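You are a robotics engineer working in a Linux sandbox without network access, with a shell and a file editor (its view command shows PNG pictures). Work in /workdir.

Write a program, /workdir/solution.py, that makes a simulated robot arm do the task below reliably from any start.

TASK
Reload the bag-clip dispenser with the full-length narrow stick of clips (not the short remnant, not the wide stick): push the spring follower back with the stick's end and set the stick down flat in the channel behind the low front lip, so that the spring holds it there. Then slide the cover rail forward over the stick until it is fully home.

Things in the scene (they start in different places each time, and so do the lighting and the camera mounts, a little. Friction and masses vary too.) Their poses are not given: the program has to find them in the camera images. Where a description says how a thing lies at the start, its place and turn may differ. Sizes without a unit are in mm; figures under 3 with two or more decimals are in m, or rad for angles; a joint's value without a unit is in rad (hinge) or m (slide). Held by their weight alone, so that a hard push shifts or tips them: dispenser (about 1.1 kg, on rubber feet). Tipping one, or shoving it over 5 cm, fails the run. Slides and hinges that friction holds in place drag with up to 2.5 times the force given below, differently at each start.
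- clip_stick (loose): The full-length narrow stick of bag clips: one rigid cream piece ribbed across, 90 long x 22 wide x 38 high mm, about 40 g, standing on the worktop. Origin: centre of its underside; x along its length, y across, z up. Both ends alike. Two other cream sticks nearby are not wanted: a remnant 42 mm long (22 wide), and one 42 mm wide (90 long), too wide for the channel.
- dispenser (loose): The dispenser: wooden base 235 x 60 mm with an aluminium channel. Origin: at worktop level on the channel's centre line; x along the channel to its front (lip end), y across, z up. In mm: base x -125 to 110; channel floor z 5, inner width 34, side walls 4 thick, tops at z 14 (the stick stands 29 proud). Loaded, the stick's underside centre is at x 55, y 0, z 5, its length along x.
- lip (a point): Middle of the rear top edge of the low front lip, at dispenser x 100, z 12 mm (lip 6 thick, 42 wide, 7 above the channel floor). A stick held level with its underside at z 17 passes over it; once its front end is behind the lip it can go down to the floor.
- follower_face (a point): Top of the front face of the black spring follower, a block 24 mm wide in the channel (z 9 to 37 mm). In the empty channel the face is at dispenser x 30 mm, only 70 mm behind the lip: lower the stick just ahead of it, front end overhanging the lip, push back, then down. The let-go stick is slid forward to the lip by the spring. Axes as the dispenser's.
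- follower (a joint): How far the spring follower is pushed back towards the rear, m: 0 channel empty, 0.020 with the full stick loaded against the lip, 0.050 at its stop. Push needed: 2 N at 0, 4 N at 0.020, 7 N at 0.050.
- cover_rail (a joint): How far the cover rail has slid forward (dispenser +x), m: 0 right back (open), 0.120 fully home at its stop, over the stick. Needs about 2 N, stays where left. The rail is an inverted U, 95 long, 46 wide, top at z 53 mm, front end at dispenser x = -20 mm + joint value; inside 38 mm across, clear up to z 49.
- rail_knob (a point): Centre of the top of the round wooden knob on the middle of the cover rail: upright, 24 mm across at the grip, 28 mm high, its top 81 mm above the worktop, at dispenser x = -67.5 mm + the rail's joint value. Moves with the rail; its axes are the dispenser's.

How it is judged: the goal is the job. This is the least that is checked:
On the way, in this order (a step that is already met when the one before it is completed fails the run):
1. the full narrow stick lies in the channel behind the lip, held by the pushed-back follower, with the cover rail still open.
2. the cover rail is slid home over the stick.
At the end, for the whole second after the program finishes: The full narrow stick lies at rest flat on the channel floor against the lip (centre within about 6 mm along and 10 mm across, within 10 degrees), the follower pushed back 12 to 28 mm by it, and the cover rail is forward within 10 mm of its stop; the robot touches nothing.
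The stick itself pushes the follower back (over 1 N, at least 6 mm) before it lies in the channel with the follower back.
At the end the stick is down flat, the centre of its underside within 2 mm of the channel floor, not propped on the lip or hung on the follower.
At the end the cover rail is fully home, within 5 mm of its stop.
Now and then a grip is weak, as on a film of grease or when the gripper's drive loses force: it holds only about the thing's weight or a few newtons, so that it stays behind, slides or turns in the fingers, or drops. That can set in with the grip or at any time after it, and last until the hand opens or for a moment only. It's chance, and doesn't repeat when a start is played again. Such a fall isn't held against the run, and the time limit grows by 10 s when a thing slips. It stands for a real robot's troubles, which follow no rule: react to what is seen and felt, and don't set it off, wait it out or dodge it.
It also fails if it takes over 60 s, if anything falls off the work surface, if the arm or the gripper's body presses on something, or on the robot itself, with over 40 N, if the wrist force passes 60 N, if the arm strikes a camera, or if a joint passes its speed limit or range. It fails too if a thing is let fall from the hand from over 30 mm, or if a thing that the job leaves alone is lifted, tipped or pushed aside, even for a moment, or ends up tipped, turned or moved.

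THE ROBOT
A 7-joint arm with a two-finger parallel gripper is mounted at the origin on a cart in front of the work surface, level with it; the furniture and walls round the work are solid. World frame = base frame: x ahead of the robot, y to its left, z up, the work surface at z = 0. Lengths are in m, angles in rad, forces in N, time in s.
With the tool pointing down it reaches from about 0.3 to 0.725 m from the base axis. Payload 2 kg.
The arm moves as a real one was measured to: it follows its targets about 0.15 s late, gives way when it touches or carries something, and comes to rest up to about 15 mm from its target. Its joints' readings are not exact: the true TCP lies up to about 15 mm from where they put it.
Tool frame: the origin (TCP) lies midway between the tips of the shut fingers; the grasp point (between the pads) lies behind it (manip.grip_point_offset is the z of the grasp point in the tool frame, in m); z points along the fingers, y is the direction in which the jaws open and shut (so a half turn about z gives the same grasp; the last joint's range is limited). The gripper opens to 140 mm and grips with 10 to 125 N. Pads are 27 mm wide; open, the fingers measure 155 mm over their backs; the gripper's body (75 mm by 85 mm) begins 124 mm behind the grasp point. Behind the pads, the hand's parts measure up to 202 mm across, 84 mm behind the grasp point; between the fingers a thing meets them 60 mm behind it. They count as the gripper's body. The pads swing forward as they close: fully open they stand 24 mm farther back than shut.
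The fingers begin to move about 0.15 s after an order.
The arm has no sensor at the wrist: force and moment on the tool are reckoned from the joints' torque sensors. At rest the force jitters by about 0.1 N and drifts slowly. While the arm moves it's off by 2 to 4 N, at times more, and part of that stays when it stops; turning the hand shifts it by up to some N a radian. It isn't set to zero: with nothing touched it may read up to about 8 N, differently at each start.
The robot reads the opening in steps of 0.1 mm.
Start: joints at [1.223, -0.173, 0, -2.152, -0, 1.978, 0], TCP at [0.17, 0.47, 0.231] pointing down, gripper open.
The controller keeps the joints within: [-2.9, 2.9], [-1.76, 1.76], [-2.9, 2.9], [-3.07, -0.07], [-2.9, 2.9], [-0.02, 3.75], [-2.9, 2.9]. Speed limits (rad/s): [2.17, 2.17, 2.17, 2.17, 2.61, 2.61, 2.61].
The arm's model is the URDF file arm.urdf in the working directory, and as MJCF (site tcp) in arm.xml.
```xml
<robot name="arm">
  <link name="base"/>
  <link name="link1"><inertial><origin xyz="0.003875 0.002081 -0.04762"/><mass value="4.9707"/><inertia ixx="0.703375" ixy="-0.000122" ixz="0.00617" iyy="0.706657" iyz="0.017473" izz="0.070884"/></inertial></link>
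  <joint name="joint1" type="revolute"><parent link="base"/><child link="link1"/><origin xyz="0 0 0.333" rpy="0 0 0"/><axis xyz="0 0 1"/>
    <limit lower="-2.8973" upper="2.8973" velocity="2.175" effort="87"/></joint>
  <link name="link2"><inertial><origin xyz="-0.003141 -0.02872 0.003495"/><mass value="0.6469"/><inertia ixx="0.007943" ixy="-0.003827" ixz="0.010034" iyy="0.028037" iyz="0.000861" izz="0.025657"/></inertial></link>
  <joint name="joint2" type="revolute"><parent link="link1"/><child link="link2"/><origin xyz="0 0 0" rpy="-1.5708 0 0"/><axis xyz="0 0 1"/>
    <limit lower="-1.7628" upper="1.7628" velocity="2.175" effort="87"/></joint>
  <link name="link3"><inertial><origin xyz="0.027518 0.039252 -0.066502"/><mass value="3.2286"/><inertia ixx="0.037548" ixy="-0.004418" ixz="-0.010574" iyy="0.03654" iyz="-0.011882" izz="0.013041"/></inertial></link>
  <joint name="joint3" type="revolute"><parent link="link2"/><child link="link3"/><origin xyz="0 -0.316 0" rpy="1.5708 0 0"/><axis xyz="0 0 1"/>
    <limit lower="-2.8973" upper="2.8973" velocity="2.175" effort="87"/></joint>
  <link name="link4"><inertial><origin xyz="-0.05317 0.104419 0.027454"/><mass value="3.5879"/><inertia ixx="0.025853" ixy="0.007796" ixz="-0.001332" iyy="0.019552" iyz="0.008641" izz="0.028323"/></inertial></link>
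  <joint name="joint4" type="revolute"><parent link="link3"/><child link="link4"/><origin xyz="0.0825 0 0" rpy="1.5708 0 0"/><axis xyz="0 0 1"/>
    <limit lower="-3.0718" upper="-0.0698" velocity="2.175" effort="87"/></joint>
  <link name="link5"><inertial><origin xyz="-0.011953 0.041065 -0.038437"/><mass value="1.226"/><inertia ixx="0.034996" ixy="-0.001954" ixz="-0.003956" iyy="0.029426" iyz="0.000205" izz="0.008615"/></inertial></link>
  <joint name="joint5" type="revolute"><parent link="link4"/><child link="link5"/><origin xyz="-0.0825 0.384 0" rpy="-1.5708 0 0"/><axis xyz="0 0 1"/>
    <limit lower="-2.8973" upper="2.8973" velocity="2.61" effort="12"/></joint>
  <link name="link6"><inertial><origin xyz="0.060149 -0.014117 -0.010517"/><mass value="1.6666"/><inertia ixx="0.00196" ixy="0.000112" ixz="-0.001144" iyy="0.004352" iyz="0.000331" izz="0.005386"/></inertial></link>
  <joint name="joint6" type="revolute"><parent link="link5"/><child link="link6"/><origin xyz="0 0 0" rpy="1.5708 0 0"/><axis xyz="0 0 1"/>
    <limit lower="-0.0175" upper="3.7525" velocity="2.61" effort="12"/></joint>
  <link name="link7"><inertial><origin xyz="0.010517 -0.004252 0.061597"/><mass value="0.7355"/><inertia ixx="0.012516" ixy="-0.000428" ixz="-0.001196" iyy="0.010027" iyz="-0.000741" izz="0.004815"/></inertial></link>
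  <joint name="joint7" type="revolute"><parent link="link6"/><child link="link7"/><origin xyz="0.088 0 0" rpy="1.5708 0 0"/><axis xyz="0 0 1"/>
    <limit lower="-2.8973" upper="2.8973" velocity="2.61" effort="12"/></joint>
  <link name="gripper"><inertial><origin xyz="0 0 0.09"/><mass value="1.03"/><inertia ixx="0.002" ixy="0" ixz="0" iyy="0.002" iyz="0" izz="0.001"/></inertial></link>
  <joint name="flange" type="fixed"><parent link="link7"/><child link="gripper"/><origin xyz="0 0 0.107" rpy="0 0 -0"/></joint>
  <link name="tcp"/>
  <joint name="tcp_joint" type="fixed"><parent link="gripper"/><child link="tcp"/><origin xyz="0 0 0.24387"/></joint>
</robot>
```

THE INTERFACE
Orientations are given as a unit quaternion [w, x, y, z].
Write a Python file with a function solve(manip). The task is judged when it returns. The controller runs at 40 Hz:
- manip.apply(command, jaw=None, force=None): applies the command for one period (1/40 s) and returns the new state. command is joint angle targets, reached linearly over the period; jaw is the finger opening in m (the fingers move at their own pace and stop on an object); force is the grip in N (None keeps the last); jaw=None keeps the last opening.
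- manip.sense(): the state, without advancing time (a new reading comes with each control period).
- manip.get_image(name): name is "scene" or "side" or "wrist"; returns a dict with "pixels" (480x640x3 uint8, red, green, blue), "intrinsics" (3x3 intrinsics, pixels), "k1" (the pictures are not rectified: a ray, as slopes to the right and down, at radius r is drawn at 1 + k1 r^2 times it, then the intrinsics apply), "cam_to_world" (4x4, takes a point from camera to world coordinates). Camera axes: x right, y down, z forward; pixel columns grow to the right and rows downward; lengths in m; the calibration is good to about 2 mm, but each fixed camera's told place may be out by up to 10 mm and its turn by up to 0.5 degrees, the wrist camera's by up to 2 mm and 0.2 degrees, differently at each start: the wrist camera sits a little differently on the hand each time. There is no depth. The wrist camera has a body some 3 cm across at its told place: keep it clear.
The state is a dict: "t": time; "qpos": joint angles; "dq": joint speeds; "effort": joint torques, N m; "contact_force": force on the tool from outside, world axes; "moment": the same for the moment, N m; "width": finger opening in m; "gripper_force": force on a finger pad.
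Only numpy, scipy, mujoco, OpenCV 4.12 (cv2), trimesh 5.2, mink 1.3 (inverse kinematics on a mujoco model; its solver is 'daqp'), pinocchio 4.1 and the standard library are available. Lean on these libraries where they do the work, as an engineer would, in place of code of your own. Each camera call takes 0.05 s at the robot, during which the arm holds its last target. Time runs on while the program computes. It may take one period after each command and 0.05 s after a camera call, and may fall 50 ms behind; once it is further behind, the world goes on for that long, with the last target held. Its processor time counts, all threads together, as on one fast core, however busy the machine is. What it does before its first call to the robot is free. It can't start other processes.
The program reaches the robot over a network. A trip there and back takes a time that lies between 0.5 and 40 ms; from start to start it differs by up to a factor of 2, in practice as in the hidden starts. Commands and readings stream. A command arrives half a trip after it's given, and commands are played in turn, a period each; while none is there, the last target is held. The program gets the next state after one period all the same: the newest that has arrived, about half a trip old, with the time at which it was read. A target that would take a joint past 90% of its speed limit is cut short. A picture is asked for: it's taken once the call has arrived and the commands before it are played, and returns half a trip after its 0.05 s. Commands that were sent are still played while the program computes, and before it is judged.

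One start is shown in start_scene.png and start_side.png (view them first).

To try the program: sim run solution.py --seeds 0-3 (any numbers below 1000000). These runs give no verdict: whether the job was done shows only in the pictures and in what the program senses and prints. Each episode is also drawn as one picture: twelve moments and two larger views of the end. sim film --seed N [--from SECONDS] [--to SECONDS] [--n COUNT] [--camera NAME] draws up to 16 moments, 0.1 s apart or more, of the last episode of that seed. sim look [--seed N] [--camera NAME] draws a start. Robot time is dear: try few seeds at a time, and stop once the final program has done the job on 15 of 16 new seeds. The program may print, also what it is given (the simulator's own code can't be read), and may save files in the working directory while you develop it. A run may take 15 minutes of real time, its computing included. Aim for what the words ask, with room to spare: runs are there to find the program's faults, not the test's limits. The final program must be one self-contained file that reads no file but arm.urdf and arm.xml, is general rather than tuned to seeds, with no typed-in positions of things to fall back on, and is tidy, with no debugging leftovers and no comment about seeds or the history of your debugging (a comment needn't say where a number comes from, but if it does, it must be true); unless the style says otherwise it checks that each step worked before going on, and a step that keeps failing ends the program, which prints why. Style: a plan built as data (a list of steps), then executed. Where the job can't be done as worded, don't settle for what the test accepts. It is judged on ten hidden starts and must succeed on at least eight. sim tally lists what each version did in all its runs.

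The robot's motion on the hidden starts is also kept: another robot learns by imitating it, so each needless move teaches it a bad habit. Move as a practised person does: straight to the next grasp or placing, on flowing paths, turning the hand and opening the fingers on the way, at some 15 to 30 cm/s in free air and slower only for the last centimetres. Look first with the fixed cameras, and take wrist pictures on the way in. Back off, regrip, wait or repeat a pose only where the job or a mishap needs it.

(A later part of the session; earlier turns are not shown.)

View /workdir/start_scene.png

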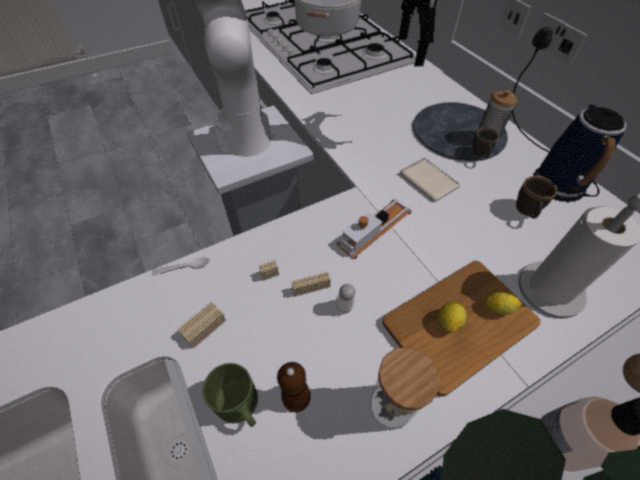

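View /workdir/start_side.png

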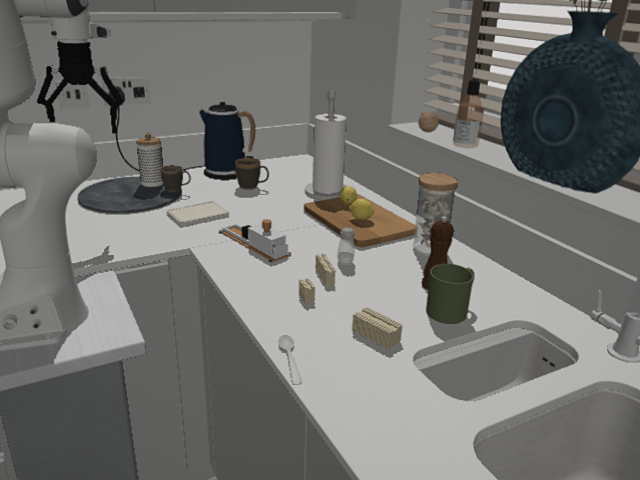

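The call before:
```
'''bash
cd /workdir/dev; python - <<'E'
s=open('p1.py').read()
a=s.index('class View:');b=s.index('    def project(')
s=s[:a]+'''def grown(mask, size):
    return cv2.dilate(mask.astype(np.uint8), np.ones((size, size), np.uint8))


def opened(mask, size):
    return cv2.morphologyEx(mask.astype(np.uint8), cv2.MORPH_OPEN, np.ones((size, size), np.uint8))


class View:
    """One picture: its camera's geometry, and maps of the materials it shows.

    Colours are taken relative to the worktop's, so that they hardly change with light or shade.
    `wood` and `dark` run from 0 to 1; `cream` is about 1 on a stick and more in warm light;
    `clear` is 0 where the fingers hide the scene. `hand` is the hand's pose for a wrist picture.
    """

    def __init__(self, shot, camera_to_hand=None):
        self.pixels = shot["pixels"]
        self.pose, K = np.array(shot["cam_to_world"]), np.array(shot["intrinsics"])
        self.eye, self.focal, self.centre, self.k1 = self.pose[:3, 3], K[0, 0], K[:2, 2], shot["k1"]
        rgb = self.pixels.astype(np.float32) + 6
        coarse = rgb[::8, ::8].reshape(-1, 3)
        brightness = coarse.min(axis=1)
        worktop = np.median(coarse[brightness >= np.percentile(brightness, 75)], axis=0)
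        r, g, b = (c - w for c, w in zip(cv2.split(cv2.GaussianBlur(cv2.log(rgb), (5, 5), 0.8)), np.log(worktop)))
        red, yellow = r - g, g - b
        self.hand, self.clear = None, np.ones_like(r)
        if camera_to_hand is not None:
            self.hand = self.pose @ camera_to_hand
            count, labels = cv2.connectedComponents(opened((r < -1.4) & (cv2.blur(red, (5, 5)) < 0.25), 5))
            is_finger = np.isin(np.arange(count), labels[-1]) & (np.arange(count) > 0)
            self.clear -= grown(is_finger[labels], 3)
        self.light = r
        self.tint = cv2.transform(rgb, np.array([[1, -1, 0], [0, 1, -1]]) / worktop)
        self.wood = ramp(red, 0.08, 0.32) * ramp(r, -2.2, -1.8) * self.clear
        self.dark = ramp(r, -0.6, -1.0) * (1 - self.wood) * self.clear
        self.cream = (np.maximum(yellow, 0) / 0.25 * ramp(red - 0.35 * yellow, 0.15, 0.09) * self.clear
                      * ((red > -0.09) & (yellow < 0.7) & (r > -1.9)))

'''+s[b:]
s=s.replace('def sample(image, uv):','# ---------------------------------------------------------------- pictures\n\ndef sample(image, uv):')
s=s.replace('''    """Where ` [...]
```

View /workdir/pics/a.png

```text
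0 71 ms disp 3.2 best 1.85 [(1, 0.97), (0, 0.97)] rival [(0, 0.61, 1.1), (1, 0.54, 1.09)] room 0.122
1 64 ms disp 3.1 best 1.48 [(1, 1.0), (0, 0.53)] rival [(0, 0.61, 1.04), (1, 0.47, 1.02)] room 0.093
2 51 ms disp 3.1 best 1.42 [(0, 0.97)] rival [(0, 0.39, 0.84)] room 0.084
3 55 ms disp 3.3 best 1.90 [(0, 1.0), (1, 1.0)] rival [(1, 0.5, 0.72), (0, 0.25, 0.7)] room 0.084
4 60 ms disp 3.4 best 1.90 [(0, 1.0), (1, 1.0)] rival [(1, 0.5, 0.71), (0, 0.24, 0.69)] room 0.092
5 51 ms disp 3.3 best 1.69 [(0, 0.94), (1, 0.84)] rival [(0, 0.61, 1.03), (1, 0.47, 1.02)] room 0.120
6 53 ms disp 3.1 best 1.42 [(0, 0.97)] rival [(0, 0.4, 0.85)] room 0.106
7 55 ms disp 3.3 best 1.58 [(0, 0.88), (1, 0.78)] rival [(0, 0.65, 1.13), (1, 0.53, 1.11)] room 0.098
8 53 ms disp 3.1 best 1.43 [(0, 0.94), (1, 0.54)] rival [(0, 0.47, 0.92)] room 0.093
9 53 ms disp 3.3 best 1.45 [(0, 1.0)] rival [(0, 0.41, 0.86)] room 0.097
10 51 ms disp 3.0 best 1.42 [(0, 0.97)] rival [(0, 0.64, 1.09)] room 0.081
11 47 ms disp 3.4 best 1.25 [(0, 1.0), (1, 0.28)] rival [(0, 0.42, 0.74), (1, 0.36, 0.74)] room 0.126
12 54 ms disp 2.9 best 1.79 [(1, 0.95), (0, 0.93)] rival [(1, 0.5, 0.74), (0, 0.27, 0.72)] room 0.136
13 49 ms disp 2.0 best 1.73 [(1, 0.97), (0, 0.83)] rival [(0, 0.59, 1.03), (1, 0.49, 1.02)] room 0.113
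14 51 ms disp 3.4 best 1.82 [(0, 0.97), (1, 0.95)] rival [(0, 0.47, 0.87), (1, 0.45, 0.87)] room 0.095
15 49 ms disp 3.4 best 1.88 [(1, 1.0), (0, 0.97)] rival [(1, 0.47, 0.92), (1, 0.48, 0.84)] room 0.141
16 45 ms disp 3.2 best 1.90 [(0, 1.0), (1, 1.0)] rival [(0, 0.62, 1.05), (1, 0.48, 1.04)] room 0.101
17 56 ms disp 3.2 best 1.85 [(0, 1.0), (1, 0.94)] rival [(0, 0.53, 0.95), (1, 0.47, 0.95)] room 0.128
18 43 ms disp 2.9 best 1.68 [(1, 1.0), (0, 0.76)] rival [(0, 0.62, 1.1), (1, 0.54, 1.09)] room 0.093
19 55 ms disp 3.4 best 1.87 [(1, 1.0), (0, 0.97)] rival [(1, 0.52, 0.82), (0, 0.33, 0.8)] room 0.084
20 56 ms disp 3.3 best 1.90 [(0, 1.0), (1, 1.0)] rival [(0, 0.59, 1.04), (1, 0.5, 1.03)] room 0.110
21 53 ms disp 3.4 best 1.42 [(0, 0.97)] rival [(0, 0.45, 0.9)] room 0.116
22 42 ms disp 3.0 best 1.90 [(0, 1.0), (1, 1.0)] rival [(0, 0.62, 1.08), (1, 0.51, 1.07)] room 0.104
23 46 ms disp 2.8 best 1.02 [(0, 0.54), (1, 0.53)] rival [(0, 0.59, 0.95), (1, 0.39, 0.93)] room 0.112
24 56 ms disp 3.4 best 1.56 [(0, 0.95), (1, 0.68)] rival [(1, 0.47, 0.82), (0, 0.38, 0.81)] room 0.076
25 49 ms disp 3.3 best 1.88 [(0, 1.0), (1, 0.98)] rival [(0, 0.58, 0.99), (1, 0.45, 0.97)] room 0.114
26 47 ms disp 3.5 best 1.90 [(0, 1.0), (1, 1.0)] rival [(1, 0.5, 0.92), (0, 0.47, 0.92)] room 0.116
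27 49 ms disp 3.3 best 1.81 [(1, 0.97), (0, 0.92)] rival [(1, 0.55, 0.76), (0, 0.24, 0.73)] room 0.092
28 46 ms disp 2.4 best 1.59 [(1, 0.88), (0, 0.79)] rival [(0, 0.59, 1.04), (1, 0.5, 1.03)] room 0.100
29 45 ms disp 3.3 best 1.11 [(0, 0.97), (1, 0.16)] rival [(0, 0.55, 0.79), (1, 0.28, 0.77)] room 0.101
30 47 ms disp 3.2 best 1.87 [(1, 1.0), (0, 0.96)] rival [(0, 0.5, 0.95), (1, 0.5, 0.95)] room 0.122
31 47 ms disp 2.9 best 1.72 [(1, 1.0), (0, 0.8)] rival [(0, 0.62, 1.07), (1, 0.5, 1.06)] room 0.096
32 49 ms disp 3.3 best 1.60 [(0, 0.97), (1, 0.7)] rival [(1, 0.46, 0.85), (0, 0.44, 0.85)] room 0.106
33 41 ms disp 3.5 best 1.45 [(0, 1.0)] rival [(0, 0.41, 0.86)] room 0.120
34 50 ms disp 3.2 best 0.93 [(0, 0.58), (1, 0.39)] rival [(0, 0.5, 0.89), (1, 0.43, 0.88)] room 0.106
35 48 ms disp 2.6 best 0.91 [(0, 0.82), (1, 0.11)] rival [(1, 0.19, 0.64), (0, 0.58, 0.58)] room 0.148
36 46 ms disp 3.3 best 1.54 [(0, 1.0), (1, 0.6)] rival [(0, 0.62, 1.02), (1, 0.45, 1.01)] room 0.104
37 47 ms disp 3.4 best 1.81 [(1, 0.96), (0, 0.94)] rival [(0, 0.62, 1.07), (1, 0.5, 1.06)] room 0.110
38 43 ms disp 2.4 best 1.13 [(0, 0.82), (1, 0.34)] rival [(0, 0.44, 0.68), (1, 0.26, 0.66)] room 0.117
39 43 ms disp 3.1 best 0.95 [(0, 0.79), (1, 0.18)] rival [(0, 0.64, 0.75), (1, 0.13, 0.7)] room 0.092
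40 42 ms disp 2.5 best 1.45 [(0, 1.0)] rival [(0, 0.41, 0.65), (1, 0.26, 0.64)] room 0.100
41 48 ms disp 3.2 best 1.90 [(0, 1.0), (1, 1.0)] rival [(1, 0.44, 0.72), (0, 0.31, 0.71)] room 0.109
42 47 ms disp 3.4 best 1.90 [(0, 1.0), (1, 1.0)] rival [(1, 0.45, 0.81), (0, 0.41, 0.81)] room 0.080
43 45 ms disp 3.1 best 1.44 [(1, 0.97), (0, 0.52)] rival [(0, 0.56, 0.96), (1, 0.45, 0.95)] room 0.068
44 51 ms disp 3.4 best 1.90 [(0, 1.0), (1, 1.0)] rival [(1, 0.48, 0.91), (0, 0.47, 0.91)] room 0.116
45 43 ms disp 2.7 best 1.24 [(1, 0.72), (0, 0.57)] rival [(0, 0.65, 0.99), (1, 0.38, 0.96)] room 0.088
46 46 ms disp 3.2 best 1.36 [(0, 1.0), (1, 0.4)] rival [(0, 0.44, 0.66), (1, 0.24, 0.64)] room 0.092
47 46 ms disp 3.5 best 1.09 [(0, 0.64), (1, 0.5)] rival [(1, 1.0, 1.03), (0, 0.03, 0.93)] room 0.125
48 45 ms disp 3.2 best 1.81 [(1, 1.0), (0, 0.9)] rival [(1, 0.58, 0.93), (0, 0.39, 0.91)] room 0.117
49 42 ms disp 3.1 best 1.06 [(0, 0.61)] rival [(0, 0.5, 0.95)] room 0.136
```

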